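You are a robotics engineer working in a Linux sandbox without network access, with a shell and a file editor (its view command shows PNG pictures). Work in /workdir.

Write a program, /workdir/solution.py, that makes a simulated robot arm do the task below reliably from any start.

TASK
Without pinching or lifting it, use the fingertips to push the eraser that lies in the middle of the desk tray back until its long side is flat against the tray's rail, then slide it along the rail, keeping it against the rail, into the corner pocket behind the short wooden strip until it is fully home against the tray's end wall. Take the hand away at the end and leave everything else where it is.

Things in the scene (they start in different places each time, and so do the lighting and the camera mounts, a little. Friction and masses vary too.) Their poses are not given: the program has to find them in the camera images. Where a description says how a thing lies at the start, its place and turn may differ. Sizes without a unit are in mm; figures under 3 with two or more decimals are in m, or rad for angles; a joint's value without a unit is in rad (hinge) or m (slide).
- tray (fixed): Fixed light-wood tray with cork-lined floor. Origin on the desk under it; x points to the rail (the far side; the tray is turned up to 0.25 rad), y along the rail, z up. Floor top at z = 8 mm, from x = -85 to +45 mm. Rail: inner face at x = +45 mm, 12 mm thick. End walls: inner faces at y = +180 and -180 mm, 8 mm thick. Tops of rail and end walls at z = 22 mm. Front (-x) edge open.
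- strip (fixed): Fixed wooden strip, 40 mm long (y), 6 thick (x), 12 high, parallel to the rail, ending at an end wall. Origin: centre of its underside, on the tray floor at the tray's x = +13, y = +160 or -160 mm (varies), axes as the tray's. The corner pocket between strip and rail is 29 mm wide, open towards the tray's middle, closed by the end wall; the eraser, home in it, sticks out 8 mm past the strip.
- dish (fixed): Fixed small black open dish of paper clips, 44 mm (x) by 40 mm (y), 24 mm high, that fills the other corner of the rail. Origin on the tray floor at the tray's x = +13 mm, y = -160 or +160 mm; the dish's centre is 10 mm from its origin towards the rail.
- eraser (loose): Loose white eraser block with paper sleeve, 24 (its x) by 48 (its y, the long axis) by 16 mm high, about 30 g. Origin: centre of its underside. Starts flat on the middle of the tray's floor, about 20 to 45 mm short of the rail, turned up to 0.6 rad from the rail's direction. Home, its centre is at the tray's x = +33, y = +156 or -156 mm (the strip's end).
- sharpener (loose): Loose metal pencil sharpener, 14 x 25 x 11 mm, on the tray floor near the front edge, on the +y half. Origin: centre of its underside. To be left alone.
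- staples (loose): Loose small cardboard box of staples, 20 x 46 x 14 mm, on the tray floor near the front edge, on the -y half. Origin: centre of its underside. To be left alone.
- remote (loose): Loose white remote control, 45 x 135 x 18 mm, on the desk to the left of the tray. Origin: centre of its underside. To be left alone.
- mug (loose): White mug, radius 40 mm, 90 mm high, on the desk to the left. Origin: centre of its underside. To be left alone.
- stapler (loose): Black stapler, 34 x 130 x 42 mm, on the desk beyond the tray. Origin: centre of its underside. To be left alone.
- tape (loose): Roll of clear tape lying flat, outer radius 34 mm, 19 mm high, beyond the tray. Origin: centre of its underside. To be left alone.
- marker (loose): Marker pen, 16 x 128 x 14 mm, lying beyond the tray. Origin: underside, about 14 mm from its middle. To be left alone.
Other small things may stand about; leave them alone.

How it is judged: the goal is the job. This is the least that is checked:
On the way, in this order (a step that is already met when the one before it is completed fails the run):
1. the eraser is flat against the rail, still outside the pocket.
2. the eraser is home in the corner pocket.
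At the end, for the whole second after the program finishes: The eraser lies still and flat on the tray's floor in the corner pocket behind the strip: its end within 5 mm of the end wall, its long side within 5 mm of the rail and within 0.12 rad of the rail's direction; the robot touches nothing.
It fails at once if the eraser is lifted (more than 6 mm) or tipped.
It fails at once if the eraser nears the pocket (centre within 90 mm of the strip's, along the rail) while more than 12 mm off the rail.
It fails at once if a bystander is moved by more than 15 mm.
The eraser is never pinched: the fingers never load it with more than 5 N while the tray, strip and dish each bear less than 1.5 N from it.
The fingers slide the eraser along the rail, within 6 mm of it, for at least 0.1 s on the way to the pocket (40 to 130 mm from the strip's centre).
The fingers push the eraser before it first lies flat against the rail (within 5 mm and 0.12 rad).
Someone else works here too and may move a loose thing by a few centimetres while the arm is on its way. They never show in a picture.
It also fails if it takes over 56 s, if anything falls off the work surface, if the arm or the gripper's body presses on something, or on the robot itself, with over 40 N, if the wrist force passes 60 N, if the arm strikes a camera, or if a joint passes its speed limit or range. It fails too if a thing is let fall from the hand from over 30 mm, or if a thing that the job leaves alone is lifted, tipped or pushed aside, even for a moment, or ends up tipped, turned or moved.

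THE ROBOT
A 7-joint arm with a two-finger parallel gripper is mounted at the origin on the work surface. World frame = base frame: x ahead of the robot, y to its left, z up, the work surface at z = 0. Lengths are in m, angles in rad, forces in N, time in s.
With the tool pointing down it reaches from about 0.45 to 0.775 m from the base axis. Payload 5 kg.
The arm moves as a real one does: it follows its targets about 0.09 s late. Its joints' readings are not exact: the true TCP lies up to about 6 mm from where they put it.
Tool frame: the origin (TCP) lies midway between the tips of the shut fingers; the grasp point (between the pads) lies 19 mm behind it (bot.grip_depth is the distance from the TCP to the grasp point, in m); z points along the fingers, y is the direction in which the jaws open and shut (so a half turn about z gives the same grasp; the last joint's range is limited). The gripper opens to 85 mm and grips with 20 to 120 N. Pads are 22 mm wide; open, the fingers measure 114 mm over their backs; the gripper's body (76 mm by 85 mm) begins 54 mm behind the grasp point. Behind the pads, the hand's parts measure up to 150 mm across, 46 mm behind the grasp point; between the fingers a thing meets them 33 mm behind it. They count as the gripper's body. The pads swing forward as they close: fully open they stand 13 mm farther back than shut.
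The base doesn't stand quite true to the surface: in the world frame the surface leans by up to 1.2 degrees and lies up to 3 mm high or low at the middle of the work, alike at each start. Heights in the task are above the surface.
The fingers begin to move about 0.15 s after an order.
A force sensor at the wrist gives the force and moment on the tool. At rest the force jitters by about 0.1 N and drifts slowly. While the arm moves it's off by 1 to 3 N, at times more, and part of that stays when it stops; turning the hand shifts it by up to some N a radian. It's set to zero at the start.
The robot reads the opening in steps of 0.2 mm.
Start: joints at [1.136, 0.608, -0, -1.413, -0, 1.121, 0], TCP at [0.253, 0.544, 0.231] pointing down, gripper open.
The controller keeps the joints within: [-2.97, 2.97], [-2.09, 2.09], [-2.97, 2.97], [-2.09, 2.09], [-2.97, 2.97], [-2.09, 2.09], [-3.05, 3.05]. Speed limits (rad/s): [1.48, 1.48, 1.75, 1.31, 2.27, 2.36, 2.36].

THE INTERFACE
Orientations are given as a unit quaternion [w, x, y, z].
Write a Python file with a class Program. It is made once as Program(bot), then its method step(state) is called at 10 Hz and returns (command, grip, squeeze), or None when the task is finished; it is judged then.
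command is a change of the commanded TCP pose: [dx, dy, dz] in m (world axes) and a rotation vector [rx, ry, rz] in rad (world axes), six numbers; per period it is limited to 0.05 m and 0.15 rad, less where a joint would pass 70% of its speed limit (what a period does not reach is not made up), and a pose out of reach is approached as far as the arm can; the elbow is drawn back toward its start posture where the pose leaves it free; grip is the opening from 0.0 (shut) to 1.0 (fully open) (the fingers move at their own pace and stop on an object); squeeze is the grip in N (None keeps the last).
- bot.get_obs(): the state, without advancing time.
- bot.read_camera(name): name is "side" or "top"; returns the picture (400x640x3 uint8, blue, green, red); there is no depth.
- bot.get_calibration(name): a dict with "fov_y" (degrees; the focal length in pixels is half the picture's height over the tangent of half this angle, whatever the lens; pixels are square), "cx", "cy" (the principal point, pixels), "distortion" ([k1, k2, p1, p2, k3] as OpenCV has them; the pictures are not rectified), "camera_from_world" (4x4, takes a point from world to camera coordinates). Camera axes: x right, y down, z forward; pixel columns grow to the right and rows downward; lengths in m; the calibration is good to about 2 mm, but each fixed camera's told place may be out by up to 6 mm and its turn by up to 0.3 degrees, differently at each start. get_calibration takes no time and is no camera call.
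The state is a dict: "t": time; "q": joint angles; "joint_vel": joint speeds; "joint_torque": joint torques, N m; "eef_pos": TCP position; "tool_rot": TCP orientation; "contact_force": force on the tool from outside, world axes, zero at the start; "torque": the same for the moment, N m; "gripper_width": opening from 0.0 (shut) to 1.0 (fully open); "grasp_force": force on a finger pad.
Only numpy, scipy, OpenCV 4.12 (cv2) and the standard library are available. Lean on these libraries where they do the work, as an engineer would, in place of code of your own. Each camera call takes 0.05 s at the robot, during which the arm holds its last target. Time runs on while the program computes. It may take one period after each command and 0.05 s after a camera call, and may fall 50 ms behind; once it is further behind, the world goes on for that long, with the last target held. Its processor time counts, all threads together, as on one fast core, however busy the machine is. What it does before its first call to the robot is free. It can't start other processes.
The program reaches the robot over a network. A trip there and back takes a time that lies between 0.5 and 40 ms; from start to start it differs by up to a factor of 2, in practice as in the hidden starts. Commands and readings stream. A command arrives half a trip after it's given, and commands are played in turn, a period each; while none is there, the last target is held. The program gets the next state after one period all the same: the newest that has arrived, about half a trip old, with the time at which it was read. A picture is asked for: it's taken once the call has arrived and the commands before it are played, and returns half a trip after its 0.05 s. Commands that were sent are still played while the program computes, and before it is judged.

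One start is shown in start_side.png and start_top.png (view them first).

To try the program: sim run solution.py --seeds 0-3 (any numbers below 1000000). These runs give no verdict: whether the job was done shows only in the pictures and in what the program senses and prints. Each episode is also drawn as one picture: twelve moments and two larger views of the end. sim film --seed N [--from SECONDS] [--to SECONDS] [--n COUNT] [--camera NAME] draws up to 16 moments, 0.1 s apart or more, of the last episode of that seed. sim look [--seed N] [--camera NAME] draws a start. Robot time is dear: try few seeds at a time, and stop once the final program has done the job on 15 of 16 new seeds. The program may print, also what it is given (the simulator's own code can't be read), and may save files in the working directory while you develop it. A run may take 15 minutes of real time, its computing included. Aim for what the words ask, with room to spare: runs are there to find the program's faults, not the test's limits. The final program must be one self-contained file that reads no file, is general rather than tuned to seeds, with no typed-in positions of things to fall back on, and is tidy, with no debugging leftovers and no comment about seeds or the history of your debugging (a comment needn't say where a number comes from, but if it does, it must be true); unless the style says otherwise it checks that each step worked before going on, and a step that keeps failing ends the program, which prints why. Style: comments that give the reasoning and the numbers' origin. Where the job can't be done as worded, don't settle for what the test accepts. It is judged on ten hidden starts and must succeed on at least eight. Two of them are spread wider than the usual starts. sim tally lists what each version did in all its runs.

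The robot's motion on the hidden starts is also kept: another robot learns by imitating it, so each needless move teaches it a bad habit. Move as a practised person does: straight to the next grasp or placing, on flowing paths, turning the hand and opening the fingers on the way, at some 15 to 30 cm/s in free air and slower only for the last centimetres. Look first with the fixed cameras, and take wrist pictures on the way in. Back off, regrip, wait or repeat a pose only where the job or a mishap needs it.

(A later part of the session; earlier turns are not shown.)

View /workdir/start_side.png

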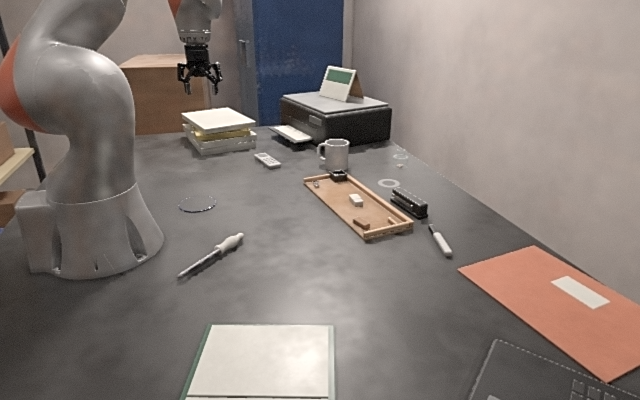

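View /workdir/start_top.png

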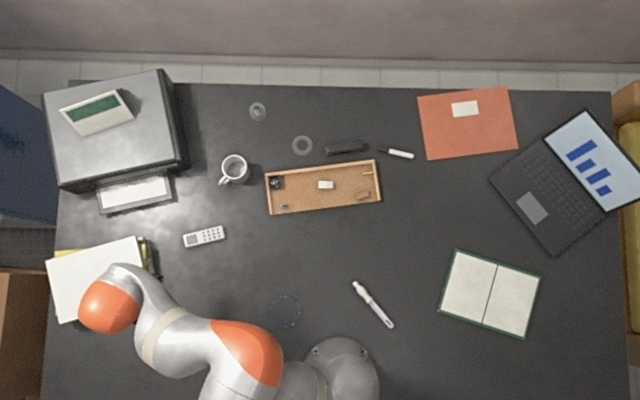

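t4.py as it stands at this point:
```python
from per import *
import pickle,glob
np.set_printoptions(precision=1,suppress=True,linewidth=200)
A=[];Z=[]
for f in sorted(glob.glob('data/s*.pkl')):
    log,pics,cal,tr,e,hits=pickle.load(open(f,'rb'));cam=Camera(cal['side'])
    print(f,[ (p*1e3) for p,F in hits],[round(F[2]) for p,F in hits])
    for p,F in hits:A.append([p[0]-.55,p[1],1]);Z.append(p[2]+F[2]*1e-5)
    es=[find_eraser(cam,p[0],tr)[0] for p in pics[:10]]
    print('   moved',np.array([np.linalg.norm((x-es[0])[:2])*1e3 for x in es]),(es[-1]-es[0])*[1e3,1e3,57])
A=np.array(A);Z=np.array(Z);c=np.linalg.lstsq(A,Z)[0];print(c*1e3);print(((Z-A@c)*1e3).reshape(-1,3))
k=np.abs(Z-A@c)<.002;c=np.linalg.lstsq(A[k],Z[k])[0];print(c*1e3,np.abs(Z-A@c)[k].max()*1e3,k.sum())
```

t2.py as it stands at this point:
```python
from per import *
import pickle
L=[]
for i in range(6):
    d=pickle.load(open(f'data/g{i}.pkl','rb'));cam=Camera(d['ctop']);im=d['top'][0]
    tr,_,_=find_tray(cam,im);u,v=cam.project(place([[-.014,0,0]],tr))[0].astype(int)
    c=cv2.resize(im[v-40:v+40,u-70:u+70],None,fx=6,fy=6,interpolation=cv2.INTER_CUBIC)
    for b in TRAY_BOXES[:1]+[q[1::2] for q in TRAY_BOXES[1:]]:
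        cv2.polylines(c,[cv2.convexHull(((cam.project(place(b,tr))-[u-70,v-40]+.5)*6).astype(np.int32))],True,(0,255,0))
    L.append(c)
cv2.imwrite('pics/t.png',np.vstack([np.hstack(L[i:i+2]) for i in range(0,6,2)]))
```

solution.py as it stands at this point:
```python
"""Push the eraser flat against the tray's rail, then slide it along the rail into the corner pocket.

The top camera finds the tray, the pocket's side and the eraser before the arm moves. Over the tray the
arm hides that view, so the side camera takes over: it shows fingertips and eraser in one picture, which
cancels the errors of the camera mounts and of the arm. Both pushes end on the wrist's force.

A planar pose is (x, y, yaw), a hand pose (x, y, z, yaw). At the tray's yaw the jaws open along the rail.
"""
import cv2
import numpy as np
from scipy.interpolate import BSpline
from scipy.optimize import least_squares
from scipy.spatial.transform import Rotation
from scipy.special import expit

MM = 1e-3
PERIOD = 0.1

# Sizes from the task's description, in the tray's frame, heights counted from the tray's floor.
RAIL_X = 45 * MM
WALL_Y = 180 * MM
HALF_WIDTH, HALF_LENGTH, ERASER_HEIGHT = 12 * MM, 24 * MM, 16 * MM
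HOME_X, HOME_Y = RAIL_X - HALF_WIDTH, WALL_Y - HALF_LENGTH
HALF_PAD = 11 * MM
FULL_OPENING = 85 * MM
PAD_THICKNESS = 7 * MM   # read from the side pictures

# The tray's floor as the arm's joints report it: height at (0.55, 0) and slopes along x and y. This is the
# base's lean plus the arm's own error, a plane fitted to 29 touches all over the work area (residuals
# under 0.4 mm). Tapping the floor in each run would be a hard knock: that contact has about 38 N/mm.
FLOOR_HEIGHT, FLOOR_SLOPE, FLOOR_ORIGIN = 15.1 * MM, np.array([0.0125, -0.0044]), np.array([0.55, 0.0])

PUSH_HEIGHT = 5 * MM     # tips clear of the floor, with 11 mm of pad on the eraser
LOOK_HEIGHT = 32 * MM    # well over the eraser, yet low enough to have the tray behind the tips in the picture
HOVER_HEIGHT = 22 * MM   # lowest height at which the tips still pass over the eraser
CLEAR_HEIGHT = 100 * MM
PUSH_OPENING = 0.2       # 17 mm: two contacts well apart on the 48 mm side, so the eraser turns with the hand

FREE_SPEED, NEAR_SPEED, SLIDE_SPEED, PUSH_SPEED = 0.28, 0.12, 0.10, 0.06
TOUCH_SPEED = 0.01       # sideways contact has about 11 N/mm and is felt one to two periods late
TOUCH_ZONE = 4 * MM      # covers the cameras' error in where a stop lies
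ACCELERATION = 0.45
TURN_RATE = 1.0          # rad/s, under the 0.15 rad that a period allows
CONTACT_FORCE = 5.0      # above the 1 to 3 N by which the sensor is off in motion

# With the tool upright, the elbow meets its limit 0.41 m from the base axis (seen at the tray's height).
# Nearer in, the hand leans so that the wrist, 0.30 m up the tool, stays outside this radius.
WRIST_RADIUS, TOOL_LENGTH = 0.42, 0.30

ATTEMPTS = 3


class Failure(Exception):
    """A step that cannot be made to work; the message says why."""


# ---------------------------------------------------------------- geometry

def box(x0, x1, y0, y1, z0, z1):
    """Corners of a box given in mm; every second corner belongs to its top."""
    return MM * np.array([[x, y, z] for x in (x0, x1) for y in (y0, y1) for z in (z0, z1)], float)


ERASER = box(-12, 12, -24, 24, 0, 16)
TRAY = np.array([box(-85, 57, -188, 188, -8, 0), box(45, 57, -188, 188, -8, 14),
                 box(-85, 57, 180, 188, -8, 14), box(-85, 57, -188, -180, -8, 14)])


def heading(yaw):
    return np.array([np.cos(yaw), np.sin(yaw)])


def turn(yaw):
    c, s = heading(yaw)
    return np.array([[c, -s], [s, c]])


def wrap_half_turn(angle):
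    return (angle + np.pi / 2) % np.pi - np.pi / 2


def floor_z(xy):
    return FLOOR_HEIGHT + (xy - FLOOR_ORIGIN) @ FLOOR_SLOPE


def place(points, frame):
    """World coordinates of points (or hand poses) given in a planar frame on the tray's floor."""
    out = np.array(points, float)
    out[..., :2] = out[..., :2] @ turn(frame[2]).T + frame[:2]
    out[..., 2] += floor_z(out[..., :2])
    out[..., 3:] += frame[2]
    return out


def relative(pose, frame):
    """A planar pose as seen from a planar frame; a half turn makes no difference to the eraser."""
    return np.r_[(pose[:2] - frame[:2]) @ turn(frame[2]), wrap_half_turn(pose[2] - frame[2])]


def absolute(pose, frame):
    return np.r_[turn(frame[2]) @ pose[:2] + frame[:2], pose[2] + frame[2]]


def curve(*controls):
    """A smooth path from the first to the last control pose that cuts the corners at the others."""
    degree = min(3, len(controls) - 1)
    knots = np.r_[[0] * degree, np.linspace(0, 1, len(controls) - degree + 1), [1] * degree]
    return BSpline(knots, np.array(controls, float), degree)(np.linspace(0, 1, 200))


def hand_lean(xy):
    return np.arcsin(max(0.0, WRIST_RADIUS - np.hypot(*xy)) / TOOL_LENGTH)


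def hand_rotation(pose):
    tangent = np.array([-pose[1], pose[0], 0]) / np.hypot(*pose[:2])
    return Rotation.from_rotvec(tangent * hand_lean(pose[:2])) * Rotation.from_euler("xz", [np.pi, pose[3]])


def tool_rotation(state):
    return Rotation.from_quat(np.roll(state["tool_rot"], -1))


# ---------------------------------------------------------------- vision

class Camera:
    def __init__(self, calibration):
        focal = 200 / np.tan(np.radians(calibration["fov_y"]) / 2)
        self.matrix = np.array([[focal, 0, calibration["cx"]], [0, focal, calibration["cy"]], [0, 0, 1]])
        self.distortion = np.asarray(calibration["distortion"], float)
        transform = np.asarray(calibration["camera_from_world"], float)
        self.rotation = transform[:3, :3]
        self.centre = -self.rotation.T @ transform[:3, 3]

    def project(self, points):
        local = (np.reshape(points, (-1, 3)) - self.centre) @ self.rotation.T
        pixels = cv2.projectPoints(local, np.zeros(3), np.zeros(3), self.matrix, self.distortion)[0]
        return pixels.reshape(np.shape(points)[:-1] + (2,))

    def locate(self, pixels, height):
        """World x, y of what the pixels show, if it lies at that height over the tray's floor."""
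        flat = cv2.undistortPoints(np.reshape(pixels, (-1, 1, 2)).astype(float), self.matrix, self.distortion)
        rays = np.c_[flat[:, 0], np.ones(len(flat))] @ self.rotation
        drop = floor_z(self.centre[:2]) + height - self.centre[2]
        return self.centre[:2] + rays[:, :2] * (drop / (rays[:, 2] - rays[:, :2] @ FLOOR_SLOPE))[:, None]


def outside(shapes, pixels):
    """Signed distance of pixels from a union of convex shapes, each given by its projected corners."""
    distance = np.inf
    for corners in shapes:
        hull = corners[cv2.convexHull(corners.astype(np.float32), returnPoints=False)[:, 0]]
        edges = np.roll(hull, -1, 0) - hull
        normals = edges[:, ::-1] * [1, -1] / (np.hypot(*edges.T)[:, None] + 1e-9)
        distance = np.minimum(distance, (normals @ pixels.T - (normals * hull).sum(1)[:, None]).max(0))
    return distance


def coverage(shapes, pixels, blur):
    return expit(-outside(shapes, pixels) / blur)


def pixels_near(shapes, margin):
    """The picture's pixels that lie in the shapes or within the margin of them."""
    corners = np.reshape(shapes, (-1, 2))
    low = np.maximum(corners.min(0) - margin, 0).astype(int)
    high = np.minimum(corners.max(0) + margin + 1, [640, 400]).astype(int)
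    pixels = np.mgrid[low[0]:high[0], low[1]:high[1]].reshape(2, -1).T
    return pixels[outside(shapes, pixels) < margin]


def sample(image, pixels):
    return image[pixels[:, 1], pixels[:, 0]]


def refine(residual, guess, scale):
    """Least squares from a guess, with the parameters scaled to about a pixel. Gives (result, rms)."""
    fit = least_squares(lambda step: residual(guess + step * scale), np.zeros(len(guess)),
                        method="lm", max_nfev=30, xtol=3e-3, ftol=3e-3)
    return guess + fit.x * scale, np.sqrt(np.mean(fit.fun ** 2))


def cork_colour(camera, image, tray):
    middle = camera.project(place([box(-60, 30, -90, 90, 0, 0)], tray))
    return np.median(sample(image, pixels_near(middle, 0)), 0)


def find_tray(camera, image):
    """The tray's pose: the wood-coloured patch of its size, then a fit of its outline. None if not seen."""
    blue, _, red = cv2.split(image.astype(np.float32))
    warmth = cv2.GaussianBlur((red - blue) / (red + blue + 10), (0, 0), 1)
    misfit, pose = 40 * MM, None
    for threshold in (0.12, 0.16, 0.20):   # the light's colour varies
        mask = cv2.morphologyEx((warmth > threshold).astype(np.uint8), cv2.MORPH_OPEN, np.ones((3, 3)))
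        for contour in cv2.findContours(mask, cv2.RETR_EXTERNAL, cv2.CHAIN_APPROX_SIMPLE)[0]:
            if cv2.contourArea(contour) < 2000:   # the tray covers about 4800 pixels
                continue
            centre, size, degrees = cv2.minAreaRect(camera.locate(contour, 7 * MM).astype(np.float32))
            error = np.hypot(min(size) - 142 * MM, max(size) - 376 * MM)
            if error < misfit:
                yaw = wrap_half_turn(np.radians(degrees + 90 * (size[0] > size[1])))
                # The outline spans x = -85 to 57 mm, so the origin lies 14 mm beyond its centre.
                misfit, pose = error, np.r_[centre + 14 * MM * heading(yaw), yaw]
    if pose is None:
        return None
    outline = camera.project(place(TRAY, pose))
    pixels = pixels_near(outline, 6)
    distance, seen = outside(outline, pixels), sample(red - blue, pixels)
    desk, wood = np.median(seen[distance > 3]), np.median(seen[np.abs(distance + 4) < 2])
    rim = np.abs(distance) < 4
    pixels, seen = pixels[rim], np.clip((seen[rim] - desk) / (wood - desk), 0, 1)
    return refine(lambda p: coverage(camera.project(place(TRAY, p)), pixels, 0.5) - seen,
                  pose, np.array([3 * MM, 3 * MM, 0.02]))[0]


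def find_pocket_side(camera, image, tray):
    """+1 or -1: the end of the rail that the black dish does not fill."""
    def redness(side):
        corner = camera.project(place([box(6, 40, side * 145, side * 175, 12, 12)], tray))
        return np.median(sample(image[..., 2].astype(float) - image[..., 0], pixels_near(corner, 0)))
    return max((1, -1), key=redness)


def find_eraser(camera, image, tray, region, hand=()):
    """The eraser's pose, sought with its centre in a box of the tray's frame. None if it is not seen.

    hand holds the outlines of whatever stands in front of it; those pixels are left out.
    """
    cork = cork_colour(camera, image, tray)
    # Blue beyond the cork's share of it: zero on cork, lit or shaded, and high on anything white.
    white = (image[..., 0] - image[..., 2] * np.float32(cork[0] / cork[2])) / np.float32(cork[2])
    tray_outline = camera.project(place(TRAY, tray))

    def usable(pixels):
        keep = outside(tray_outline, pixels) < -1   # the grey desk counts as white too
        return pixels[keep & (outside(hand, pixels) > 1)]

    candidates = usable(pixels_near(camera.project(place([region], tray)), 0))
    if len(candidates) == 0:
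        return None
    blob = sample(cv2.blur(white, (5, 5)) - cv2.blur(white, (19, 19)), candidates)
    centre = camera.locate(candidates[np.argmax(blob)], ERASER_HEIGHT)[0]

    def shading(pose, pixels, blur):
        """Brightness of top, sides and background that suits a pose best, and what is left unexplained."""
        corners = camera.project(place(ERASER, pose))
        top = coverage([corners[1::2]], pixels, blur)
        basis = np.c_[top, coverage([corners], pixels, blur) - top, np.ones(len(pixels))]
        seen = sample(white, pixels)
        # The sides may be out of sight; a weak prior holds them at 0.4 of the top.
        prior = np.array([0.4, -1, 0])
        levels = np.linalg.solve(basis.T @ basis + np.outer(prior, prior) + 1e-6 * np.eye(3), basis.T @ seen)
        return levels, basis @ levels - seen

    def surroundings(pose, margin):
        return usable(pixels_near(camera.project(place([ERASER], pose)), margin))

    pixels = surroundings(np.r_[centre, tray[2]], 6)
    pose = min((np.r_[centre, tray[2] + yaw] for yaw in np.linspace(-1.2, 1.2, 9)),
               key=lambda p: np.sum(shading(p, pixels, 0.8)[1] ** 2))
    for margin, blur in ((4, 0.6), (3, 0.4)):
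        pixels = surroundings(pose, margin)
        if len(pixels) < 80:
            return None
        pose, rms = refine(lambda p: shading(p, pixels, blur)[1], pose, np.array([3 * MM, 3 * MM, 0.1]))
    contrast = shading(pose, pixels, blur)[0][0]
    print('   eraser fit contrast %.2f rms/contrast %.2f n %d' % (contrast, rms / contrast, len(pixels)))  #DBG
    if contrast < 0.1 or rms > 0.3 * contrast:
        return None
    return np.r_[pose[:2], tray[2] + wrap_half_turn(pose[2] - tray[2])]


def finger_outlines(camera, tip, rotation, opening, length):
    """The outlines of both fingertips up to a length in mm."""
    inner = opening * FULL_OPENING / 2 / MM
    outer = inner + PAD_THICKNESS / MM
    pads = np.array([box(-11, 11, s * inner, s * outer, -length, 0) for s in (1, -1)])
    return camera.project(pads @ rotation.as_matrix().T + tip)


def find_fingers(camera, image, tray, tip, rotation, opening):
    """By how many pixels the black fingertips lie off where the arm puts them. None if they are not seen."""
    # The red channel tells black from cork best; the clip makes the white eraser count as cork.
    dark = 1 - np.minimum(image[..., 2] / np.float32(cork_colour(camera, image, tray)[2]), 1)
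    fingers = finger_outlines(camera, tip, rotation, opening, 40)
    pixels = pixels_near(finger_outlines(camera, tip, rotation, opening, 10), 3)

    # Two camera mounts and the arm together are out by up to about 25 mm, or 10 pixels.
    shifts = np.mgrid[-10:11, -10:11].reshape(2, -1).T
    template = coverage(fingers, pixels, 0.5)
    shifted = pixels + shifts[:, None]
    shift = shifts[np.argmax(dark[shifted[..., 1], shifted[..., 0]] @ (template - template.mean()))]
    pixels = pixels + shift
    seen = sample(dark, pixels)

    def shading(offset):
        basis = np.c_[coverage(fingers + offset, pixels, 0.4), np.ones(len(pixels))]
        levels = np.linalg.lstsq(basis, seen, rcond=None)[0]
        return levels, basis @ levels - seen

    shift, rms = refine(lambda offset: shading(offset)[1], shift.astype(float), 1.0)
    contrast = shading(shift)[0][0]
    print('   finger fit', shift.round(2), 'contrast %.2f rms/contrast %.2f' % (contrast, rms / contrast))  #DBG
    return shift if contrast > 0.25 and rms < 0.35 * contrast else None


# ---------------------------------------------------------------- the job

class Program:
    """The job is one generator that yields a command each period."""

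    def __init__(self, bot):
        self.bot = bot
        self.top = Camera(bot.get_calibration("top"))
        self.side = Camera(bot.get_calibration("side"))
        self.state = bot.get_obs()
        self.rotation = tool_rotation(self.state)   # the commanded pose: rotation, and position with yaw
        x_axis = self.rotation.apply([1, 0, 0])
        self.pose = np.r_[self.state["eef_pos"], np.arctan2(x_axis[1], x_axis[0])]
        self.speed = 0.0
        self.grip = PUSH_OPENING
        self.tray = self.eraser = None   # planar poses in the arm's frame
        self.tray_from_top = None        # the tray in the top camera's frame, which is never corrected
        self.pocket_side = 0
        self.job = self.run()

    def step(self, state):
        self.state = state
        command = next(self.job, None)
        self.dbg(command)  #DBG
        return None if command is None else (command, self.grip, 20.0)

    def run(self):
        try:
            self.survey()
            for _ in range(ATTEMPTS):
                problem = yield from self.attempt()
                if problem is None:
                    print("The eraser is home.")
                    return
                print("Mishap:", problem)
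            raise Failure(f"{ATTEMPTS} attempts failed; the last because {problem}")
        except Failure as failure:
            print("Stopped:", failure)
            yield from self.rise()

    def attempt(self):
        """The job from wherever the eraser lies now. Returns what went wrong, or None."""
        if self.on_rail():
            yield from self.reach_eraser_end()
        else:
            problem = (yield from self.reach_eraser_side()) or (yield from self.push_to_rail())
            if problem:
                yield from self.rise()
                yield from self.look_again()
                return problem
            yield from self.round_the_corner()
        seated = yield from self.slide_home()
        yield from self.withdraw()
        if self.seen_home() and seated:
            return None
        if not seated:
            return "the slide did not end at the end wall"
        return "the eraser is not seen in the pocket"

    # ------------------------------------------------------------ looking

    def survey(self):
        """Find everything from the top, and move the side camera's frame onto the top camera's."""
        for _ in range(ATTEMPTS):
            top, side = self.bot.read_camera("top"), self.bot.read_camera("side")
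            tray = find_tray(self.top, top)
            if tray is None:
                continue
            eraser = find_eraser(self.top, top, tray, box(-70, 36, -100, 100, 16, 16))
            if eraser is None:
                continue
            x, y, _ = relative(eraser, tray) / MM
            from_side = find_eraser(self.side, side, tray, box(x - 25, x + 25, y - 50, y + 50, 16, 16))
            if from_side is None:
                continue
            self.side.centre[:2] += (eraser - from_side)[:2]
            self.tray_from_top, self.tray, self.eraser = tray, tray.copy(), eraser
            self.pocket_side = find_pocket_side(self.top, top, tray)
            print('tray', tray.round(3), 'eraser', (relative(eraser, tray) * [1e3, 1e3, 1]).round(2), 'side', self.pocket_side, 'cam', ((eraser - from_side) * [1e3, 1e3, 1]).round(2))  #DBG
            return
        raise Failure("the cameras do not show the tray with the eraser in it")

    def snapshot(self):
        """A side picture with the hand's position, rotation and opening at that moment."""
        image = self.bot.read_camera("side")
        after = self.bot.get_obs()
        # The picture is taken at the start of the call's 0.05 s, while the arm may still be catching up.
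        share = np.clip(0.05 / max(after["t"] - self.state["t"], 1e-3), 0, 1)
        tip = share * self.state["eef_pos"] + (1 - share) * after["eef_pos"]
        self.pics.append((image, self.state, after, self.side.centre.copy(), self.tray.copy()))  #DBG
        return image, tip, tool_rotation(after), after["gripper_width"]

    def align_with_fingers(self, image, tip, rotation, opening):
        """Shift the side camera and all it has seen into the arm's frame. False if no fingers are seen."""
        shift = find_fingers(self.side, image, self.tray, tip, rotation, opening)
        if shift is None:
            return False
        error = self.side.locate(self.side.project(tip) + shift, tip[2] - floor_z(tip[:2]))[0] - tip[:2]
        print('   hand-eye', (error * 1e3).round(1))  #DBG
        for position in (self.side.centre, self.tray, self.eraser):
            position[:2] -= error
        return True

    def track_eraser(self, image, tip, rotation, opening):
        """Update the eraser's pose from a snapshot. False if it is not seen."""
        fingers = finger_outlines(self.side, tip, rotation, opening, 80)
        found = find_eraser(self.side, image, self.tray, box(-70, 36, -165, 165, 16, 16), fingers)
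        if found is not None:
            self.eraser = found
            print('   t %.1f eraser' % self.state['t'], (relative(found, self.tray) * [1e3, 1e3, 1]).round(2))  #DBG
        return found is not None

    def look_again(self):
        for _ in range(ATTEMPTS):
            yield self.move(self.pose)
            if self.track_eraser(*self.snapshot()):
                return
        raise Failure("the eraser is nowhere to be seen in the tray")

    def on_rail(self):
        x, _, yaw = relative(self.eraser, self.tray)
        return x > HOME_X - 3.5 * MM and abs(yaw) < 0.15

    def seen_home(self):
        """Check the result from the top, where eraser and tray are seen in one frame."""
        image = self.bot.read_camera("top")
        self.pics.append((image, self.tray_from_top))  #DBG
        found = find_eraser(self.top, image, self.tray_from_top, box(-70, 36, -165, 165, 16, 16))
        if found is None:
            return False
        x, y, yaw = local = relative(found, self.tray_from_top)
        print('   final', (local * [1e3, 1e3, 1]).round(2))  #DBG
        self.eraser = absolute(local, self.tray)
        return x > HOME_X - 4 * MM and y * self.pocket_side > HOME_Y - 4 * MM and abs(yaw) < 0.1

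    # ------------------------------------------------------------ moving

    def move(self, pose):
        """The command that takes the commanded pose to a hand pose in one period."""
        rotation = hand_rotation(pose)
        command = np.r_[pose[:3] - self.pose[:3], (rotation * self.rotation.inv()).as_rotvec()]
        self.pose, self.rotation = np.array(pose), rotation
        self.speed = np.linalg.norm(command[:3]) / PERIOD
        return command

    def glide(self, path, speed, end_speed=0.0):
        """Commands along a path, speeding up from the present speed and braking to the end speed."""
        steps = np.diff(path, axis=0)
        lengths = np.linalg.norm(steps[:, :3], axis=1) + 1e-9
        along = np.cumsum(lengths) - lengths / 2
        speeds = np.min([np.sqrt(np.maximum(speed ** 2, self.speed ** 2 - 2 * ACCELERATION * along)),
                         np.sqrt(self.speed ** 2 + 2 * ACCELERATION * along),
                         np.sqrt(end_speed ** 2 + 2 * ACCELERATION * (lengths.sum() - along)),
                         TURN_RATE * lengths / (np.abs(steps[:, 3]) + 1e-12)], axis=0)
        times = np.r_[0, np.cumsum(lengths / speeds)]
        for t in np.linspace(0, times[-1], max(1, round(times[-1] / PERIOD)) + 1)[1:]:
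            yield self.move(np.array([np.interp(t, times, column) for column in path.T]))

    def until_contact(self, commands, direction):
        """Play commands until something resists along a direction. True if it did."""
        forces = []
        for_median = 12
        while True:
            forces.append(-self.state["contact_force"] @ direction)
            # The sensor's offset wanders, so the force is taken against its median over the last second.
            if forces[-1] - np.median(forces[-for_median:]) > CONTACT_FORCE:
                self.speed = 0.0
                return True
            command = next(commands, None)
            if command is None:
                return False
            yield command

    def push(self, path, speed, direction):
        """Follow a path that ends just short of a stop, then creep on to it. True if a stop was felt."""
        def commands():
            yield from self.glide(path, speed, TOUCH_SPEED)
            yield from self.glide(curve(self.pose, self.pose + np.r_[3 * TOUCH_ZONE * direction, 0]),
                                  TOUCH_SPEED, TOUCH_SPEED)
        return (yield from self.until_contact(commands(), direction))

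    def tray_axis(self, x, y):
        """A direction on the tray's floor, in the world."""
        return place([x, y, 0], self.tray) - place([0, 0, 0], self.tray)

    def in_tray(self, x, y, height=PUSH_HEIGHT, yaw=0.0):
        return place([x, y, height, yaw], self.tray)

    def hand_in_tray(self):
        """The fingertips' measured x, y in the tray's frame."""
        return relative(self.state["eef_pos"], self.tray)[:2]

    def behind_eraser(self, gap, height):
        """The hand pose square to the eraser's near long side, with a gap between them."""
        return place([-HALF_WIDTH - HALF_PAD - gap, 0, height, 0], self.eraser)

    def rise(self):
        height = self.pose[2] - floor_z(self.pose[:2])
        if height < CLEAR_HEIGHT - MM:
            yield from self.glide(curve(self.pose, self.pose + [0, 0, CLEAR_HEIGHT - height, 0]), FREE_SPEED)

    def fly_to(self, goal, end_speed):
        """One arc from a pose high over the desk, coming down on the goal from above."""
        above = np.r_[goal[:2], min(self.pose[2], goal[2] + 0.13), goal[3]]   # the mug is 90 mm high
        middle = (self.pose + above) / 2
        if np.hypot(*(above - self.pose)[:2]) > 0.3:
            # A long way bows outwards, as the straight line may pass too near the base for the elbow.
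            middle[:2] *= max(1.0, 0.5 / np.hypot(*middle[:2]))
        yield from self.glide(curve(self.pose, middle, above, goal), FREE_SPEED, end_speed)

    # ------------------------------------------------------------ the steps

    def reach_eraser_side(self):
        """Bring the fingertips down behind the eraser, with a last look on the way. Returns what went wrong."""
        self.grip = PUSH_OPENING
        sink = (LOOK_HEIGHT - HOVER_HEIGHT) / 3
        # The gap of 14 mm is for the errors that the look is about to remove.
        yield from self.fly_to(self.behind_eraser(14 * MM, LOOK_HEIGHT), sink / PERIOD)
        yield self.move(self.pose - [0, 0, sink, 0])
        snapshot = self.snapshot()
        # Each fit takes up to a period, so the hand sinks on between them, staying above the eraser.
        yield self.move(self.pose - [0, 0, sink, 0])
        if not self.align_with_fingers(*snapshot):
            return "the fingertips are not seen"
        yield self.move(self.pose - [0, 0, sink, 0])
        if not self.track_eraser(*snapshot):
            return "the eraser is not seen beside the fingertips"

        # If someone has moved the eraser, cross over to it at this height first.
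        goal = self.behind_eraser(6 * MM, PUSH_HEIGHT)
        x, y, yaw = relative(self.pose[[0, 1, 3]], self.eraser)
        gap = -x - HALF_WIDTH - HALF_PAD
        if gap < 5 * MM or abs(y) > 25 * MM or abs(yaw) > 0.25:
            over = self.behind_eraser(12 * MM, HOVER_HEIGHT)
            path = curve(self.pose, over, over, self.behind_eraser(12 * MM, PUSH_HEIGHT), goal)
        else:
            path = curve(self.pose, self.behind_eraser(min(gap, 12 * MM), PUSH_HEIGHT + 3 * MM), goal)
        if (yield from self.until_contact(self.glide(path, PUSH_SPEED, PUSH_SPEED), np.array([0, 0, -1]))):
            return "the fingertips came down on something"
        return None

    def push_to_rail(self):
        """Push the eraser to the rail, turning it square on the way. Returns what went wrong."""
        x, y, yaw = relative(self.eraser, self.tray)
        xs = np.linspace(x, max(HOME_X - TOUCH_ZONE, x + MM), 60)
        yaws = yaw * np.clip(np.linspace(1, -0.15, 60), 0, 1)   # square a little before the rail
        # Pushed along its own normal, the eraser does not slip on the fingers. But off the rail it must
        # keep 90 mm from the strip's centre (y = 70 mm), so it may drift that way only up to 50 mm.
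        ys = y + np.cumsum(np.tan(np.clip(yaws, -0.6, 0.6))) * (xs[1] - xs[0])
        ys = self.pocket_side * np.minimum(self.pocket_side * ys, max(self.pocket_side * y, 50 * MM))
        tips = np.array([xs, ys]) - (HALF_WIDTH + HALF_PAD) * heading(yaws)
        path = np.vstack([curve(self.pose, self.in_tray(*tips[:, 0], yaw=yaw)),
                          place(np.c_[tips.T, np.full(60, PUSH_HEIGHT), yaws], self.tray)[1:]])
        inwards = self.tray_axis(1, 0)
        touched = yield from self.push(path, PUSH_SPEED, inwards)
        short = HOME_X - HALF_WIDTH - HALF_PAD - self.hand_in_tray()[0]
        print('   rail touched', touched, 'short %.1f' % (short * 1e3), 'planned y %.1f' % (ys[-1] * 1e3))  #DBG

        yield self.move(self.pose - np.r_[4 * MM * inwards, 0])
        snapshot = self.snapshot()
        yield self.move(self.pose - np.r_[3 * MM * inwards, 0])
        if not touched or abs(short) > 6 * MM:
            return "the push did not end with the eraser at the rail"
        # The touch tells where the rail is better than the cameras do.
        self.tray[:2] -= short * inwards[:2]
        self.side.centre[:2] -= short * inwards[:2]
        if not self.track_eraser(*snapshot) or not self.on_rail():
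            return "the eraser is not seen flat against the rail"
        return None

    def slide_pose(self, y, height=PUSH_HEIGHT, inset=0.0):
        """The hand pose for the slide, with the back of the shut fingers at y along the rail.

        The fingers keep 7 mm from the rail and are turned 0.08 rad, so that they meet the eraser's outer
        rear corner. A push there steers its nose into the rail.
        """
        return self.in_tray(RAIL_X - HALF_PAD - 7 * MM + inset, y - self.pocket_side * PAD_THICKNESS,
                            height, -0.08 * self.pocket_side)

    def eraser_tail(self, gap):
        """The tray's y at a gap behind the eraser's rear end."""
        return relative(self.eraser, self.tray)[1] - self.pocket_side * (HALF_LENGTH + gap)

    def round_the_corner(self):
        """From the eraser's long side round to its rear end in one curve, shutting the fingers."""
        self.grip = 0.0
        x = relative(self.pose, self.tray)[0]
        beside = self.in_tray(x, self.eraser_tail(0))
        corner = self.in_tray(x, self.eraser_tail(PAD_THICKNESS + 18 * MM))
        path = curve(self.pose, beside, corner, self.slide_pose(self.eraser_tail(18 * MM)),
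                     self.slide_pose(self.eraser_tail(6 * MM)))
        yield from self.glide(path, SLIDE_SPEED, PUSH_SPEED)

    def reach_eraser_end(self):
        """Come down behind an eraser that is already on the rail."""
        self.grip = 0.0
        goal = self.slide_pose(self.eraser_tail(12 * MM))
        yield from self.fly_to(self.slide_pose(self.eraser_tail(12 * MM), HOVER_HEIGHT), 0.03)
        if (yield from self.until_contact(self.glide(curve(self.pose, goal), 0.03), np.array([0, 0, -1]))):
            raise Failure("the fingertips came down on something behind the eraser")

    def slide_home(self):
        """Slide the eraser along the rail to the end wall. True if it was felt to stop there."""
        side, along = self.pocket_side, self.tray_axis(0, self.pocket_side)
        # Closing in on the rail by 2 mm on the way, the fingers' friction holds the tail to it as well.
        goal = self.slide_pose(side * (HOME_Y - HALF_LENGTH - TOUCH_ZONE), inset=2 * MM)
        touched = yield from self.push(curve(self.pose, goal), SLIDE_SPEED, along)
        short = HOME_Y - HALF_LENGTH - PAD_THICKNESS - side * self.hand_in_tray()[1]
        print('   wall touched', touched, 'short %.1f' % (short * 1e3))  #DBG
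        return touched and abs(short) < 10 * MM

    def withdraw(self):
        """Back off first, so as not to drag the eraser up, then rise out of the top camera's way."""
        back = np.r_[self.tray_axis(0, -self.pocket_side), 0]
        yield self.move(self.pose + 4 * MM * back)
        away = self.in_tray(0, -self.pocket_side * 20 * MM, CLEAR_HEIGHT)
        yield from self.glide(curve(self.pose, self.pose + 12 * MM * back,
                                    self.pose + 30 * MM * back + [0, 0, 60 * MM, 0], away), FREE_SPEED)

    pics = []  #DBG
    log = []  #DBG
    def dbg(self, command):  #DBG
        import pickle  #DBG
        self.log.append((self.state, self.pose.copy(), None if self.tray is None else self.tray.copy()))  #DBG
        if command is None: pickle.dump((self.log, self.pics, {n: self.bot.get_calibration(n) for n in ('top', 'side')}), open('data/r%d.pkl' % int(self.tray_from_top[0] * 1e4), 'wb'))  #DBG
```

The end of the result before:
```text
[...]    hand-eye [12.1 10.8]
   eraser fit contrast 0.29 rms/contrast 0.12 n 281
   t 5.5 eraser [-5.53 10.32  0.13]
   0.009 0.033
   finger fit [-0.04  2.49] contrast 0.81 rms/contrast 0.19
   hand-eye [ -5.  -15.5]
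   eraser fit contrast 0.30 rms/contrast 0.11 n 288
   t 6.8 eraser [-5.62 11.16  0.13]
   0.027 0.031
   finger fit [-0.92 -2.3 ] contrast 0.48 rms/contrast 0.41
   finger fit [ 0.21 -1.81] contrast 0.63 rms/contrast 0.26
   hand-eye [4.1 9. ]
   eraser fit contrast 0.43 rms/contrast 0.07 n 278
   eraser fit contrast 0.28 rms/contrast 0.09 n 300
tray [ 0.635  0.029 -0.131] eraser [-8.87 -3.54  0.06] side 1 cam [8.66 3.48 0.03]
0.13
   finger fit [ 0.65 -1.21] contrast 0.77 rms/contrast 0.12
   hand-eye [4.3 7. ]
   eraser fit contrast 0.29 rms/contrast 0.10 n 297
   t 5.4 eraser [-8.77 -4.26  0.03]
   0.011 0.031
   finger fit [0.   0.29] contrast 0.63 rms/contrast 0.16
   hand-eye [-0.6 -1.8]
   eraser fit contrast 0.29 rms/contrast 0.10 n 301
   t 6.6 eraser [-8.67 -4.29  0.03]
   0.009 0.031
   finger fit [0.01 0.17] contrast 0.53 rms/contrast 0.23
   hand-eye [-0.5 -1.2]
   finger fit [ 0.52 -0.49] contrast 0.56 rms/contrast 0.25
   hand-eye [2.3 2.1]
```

```bash
cd /workdir; cat > t6.py <<'E'
from solution import *
import pickle,glob,time,io,contextlib
rows=[]
for f in sorted(glob.glob('data/s*.pkl')):
    log,pics,cal,tr,e,hits=pickle.load(open(f,'rb'));cam=Camera(cal['side']);row=[];out=[]
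    for k in (8,9,10,11):
        im,_,o=pics[k];R=tool_rotation(o)
        with contextlib.redirect_stdout(io.StringIO()) as b: sh=find_fingers(cam,im,tr,o['eef_pos'],R,o['gripper_width'])
        out.append(b.getvalue().strip()[10:].replace('contrast',''))
        F=finger_outlines(cam,o['eef_pos'],R,o['gripper_width'],37);u,v=cam.project(o['eef_pos']).astype(int)
        c=cv2.resize(im[v-28:v+14,u-16:u+16],None,fx=7,fy=7,interpolation=cv2.INTER_CUBIC);c=(255*(c/255)**.7).astype(np.uint8)
        if sh is not None:
            for q in F:cv2.polylines(c,[cv2.convexHull(((q+sh-[u-16,v-28]+.5)*7).astype(np.int32))],True,(0,255,0))
        row.append(c)
    rows.append(np.hstack(row));print(' | '.join(out))
cv2.imwrite('pics/t.png',np.vstack([np.hstack(rows[i:i+2]) for i in range(0,10,2)]))
E
python3 t6.py
```

View /workdir/pics/t.png

```text
 [-0.92 -1.3 ]  0.71 rms/ 0.21 |  [-0.6  -1.03]  0.66 rms/ 0.22 |  [-0.87 -1.17]  0.65 rms/ 0.23 |  [-0.44 -1.09]  0.89 rms/ 0.17
 [1.62 1.14]  0.78 rms/ 0.20 |  [1.48 1.52]  0.76 rms/ 0.21 |  [2.06 1.16]  0.43 rms/ 0.42 |  [1.84 1.91]  0.63 rms/ 0.25
 [0.17 0.42]  0.82 rms/ 0.15 |  [0.1  0.32]  0.72 rms/ 0.24 |  [0.21 1.03]  0.65 rms/ 0.27 |  [ 0.01 -5.3 ]  0.90 rms/ 0.10
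 [0.86 1.55]  0.53 rms/ 0.23 |  [1.71 1.84]  0.49 rms/ 0.24 |  [1.83 2.91]  0.47 rms/ 0.24 |  [2.14 3.35]  0.51 rms/ 0.24
 [-0.83  0.95]  0.53 rms/ 0.21 |  [-1.82 -5.62]  0.56 rms/ 0.27 |  [-0.89  1.34]  0.46 rms/ 0.28 |  [-0.67  1.27]  0.64 rms/ 0.17
 [-1.21  0.34]  0.63 rms/ 0.23 |  [-1.08  0.6 ]  0.61 rms/ 0.22 |  [-9.72 -1.6 ]  0.45 rms/ 0.42 |  [-0.43  3.23]  0.51 rms/ 0.29
 [1.08 1.07]  0.74 rms/ 0.24 |  [1.17 2.99]  0.64 rms/ 0.31 |  [1.05 1.37]  0.66 rms/ 0.29 |  [0.91 2.98]  0.44 rms/ 0.52
 [ 0.7  -0.91]  0.88 rms/ 0.16 |  [ 1.25 -0.38]  0.65 rms/ 0.25 |  [ 0.44 -0.19]  0.73 rms/ 0.23 |  [3.88 8.81]  0.46 rms/ 0.46
 [ 0.56 -1.35]  0.86 rms/ 0.16 |  [0.55 0.3 ]  0.82 rms/ 0.18 |  [-0.39 -1.29]  0.50 rms/ 0.38 |  [ 0.95 -0.39]  0.64 rms/ 0.27
 [-1.93 -0.29]  0.77 rms/ 0.12 |  [-1.9   0.02]  0.63 rms/ 0.16 |  [-1.75  0.18]  0.54 rms/ 0.23 |  [-1.54 -0.32]  0.59 rms/ 0.22
```

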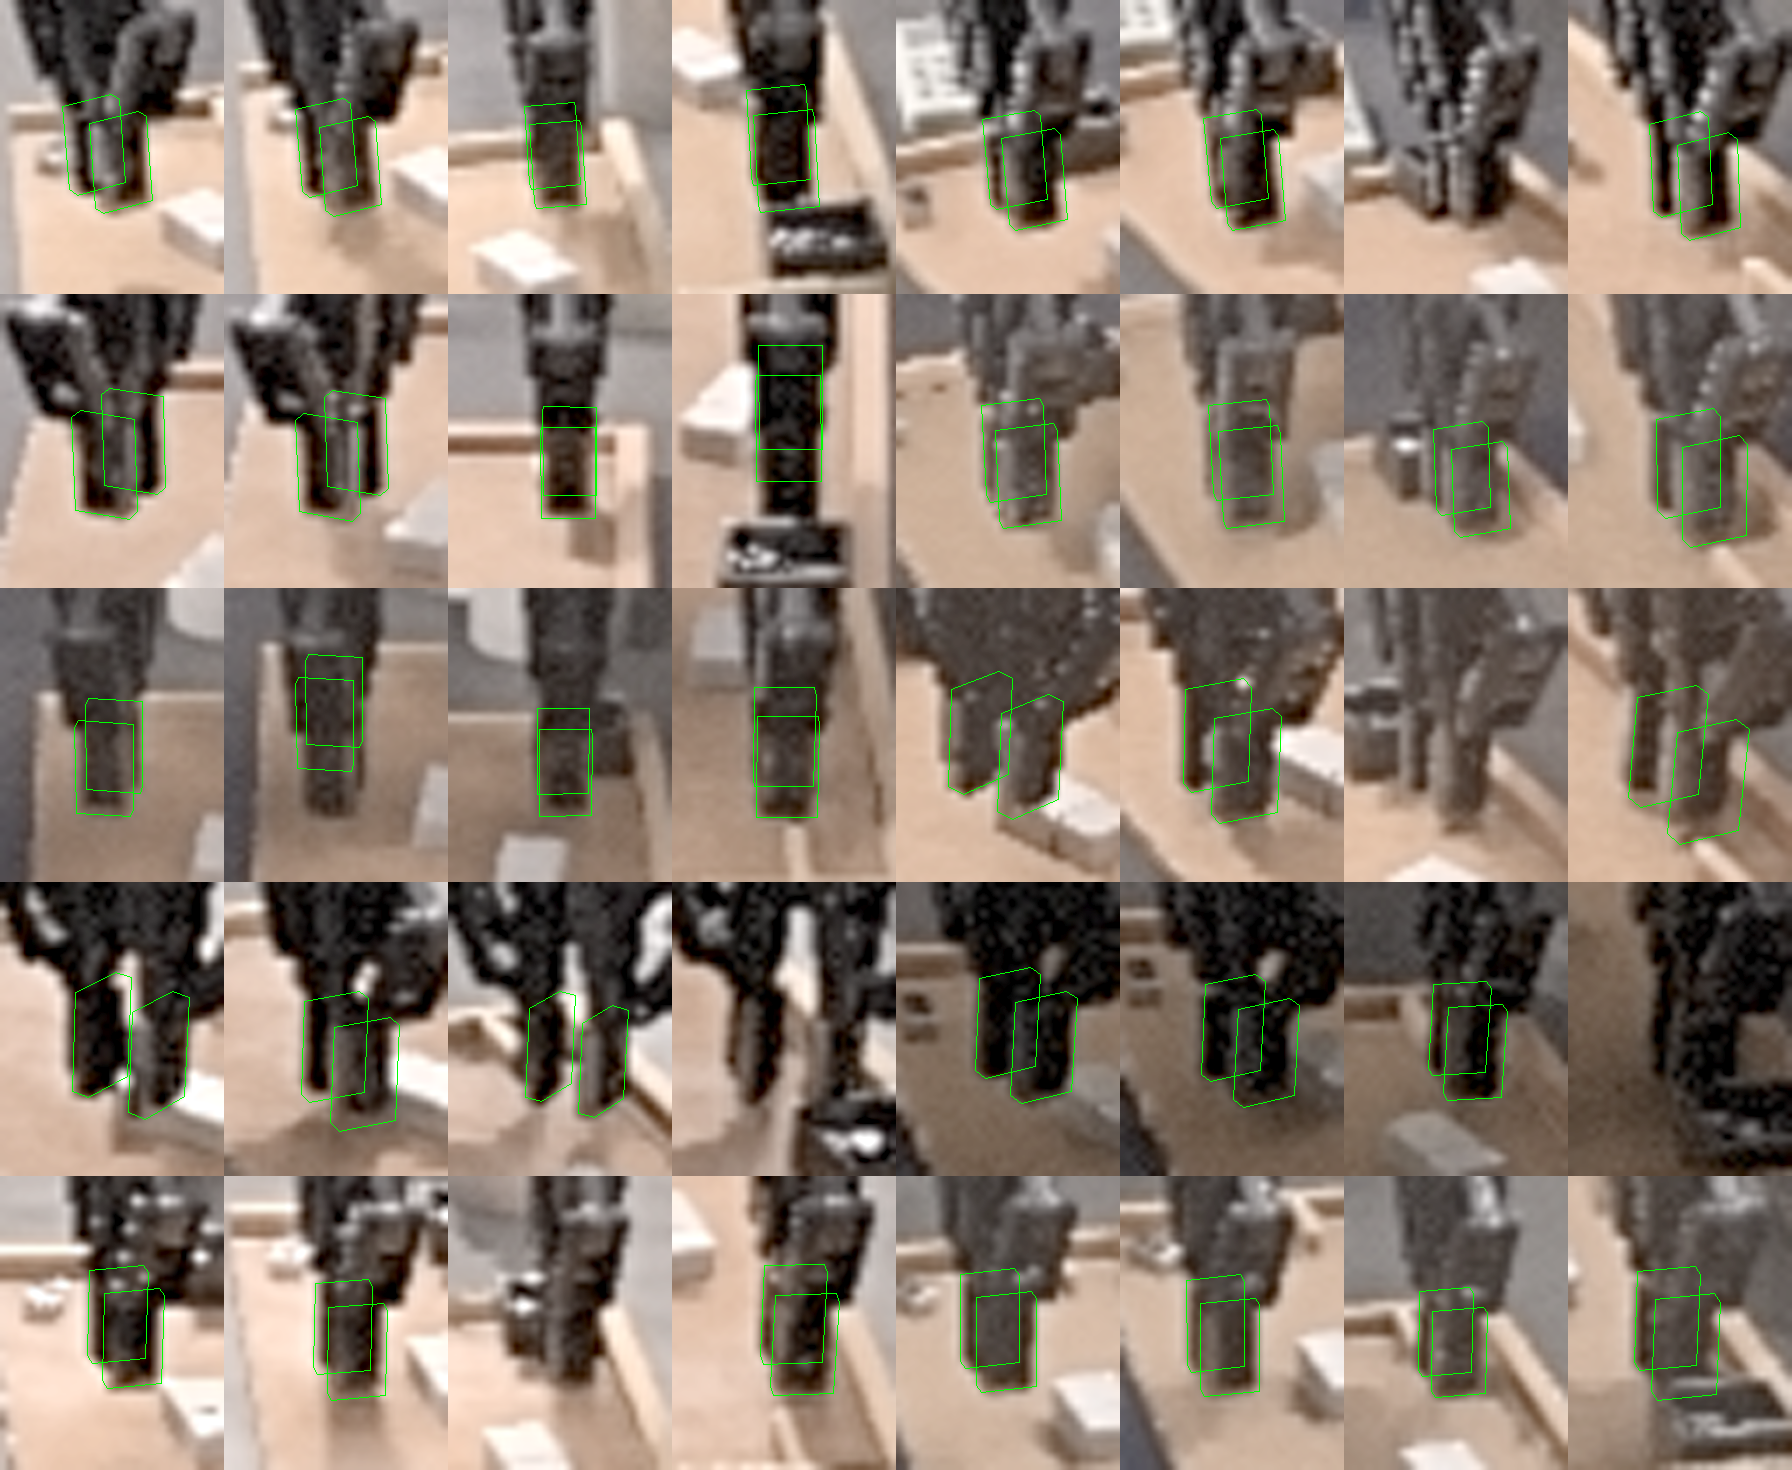

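```bash
cd /workdir; python3 - <<'E'
s=open('solution.py').read()
s=s.replace("""    # Two camera mounts and the arm together are out by up to about 25 mm, or 10 pixels.
    shifts = np.mgrid[-10:11, -10:11]""","""    # The camera's mount is out by up to 6 mm and 0.3 degrees: together 12 mm here, or 5 pixels.
    shifts = np.mgrid[-5:6, -5:6]""")
s=s.replace("""            self.side.centre[:2] += (eraser - from_side)[:2]
            self.tray_from_top, self.tray, self.eraser = tray, tray.copy(), eraser
""","""            offset = np.r_[(from_side - eraser)[:2], 0]
            self.tray_from_top, self.tray, self.eraser = tray, tray + offset, eraser + offset
""").replace("and move the side camera's frame onto the top camera's.","and carry it over to the side camera's frame by way of the eraser.")
s=s.replace("15.1 * MM, np.array([0.0125, -0.0044])","15.1 * MM, np.array([0.0121, -0.0045])").replace("under 0.4 mm","under 0.3 mm")
s=s.replace("    fingers = finger_outlines(camera, tip, rotation, opening, 40)\n","    fingers = finger_outlines(camera, tip, rotation, opening, 40)\n")
open('solution.py','w').write(s)
E
python3 t6.py | cut -c1-72; sim run solution.py --seeds 0-3
```

```text
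 [-0.92 -1.3 ]  0.71 rms/ 0.21 |  [-0.6  -1.03]  0.66 rms/ 0.22 |  [-0.8
 [1.62 1.14]  0.78 rms/ 0.20 |  [1.48 1.52]  0.76 rms/ 0.21 |  [2.06 1.1
 [0.17 0.42]  0.82 rms/ 0.15 |  [0.1  0.32]  0.72 rms/ 0.24 |  [0.21 1.0
 [0.86 1.55]  0.53 rms/ 0.23 |  [1.71 1.84]  0.49 rms/ 0.24 |  [1.83 2.9
 [-0.83  0.95]  0.53 rms/ 0.21 |  [-1.26  1.14]  0.46 rms/ 0.17 |  [-0.8
 [-1.21  0.34]  0.63 rms/ 0.23 |  [-1.08  0.6 ]  0.61 rms/ 0.22 |  [-0.7
 [1.08 1.07]  0.74 rms/ 0.24 |  [1.17 2.99]  0.64 rms/ 0.31 |  [1.05 1.3
 [ 0.7  -0.91]  0.88 rms/ 0.16 |  [ 1.25 -0.38]  0.65 rms/ 0.25 |  [ 0.4
 [ 0.56 -1.35]  0.85 rms/ 0.16 |  [0.55 0.3 ]  0.82 rms/ 0.18 |  [-0.39 
 [-1.93 -0.29]  0.77 rms/ 0.12 |  [-1.9   0.02]  0.63 rms/ 0.16 |  [-1.7
seed 0: ran (17.49 s)
  peaks (forces smoothed over 0.04 s; joint_speed as a share of its limit): {'wrist_N': 14.02, 'joint_speed': 0.39}
  printed:
       eraser fit contrast 0.45 rms/contrast 0.07 n 274
       eraser fit contrast 0.30 rms/contrast 0.09 n 349
    tray [ 0.449  0.046 -0.248] eraser [  0.68 -28.27  -0.38] side 1 cam [ 6.210e+00  1.195e+01 -1.000e-02]
       finger fit [0.29 0.66] contrast 0.84 rms/contrast 0.16
       hand-eye [ 0.  -4.3]
       eraser fit contrast 0.26 rms/contrast 0.12 n 338
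       t 3.2 eraser [  1.56 -26.32  -0.32]
       rail touched True short -0.3 planned y -30.3
       eraser fit contrast 0.26 rms/contrast 0.13 n 234
       t 4.9 eraser [ 20.36 -20.22  -1.09]
       eraser fit contrast 0.25 rms/contrast 0.14 n 288
       t 5.8 eraser [ 3.242e+01 -3.223e+01  1.000e-02]
    Mishap: the eraser is not seen flat against the rail
       wall touched True short 1.6
       eraser fit contrast 0.22 rms/contrast 0.36 n 274
    Mishap: the eraser is not seen in the pocket
       wall touched True short 1.6
       eraser fit contrast 0.22 rms/contrast 0.35 n 272
    Mishap: the eraser is not seen in the pocket
    Stopped: 3 attempts failed; the last because the eraser is not seen in the pocket
seed 1: stopped at 9.82 s: the force at the wrist passed 60 N (9.82 s)
  peaks (forces smoothed over 0.04 s; joint_speed as a share of its limit): {'wrist_N': 60.43, 'joint_speed': 0.41}
  printed:
       eraser fit contrast 0.36 rms/contrast 0.07 n 270
       eraser fit contrast 0.26 rms/contrast 0.12 n 278
    tray [0.445 0.161 0.224] eraser [-6.53 18.28 -0.06] side -1 cam [-3.12 31.75  0.08]
       finger fit [1.4  1.25] contrast 0.83 rms/contrast 0.17
       hand-eye [  2.2 -10.2]
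       eraser fit contrast 0.27 rms/contrast 0.13 n 245
       t 2.8 eraser [-5.8  20.69 -0.13]
       rail touched True short -6.6 planned y 18.7
       eraser fit contrast 0.26 rms/contrast 0.17 n 262
       t 6.2 eraser [34.04 16.73 -0.05]
    Mishap: the push did not end with the eraser at the rail
       wall touched True short 10.4
seed 2: stopped at 6.02 s: the force at the wrist passed 60 N (6.02 s)
  peaks (forces smoothed over 0.04 s; joint_speed as a share of its limit): {'wrist_N': 60.36, 'joint_speed': 0.31}
  printed:
       eraser fit contrast 0.39 rms/contrast 0.06 n 275
       eraser fit contrast 0.29 rms/contrast 0.11 n 293
    tray [ 0.622  0.049 -0.203] eraser [-5.66 11.11  0.15] side -1 cam [8.06 2.88 0.02]
       finger fit [ 0.63 -1.37] contrast 0.83 rms/contrast 0.16
       hand-eye [4.4 8.2]
       eraser fit contrast 0.29 rms/contrast 0.12 n 280
       t 3.3 eraser [-5.51 10.43  0.13]
       rail touched True short -2.0 planned y 12.5
       eraser fit contrast 0.26 rms/contrast 0.22 n 206
       t 5.3 eraser [32.6  11.84  0.07]
seed 3: ran (12.95 s, 0.05 s of it while the program computed)
  peaks (forces smoothed over 0.04 s; joint_speed as a share of its limit): {'wrist_N': 21.05, 'joint_speed': 0.36}
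  printed:
       eraser fit contrast 0.46 rms/contrast 0.07 n 269
       eraser fit contrast 0.36 rms/contrast 0.10 n 415
    tray [ 0.592 -0.071  0.043] eraser [-6.51  4.05  0.54] side 1 cam [5.44 8.95 0.05]
       finger fit [0.85 1.51] contrast 0.70 rms/contrast 0.29
       hand-eye [-0.8 -8. ]
       eraser fit contrast 0.40 rms/contrast 0.09 n 275
       t 3.7 eraser [-4.54  3.72  0.32]
       rail touched True short -3.0 planned y 8.6
       eraser fit contrast 0.36 rms/contrast 0.23 n 215
       t 5.9 eraser [37.75  1.27 -0.58]
       eraser fit contrast 0.37 rms/contrast 0.17 n 362
       t 6.8 eraser [31.66  3.87 -0.  ]
    Mishap: the eraser is not seen flat against the rail
       wall touched True short 2.6
       eraser fit contrast 0.27 rms/contrast 0.14 n 238
       final [ 3.1570e+01  1.5514e+02 -2.0000e-02]
    The eraser is home.
seed 0 drawn, picture: /workdir/pics/film_29_0.png
seed 1 drawn, picture: /workdir/pics/film_29_1.png
seed 2 drawn, picture: /workdir/pics/film_29_2.png
seed 3 drawn, picture: /workdir/pics/film_29_3.png
4 run
```

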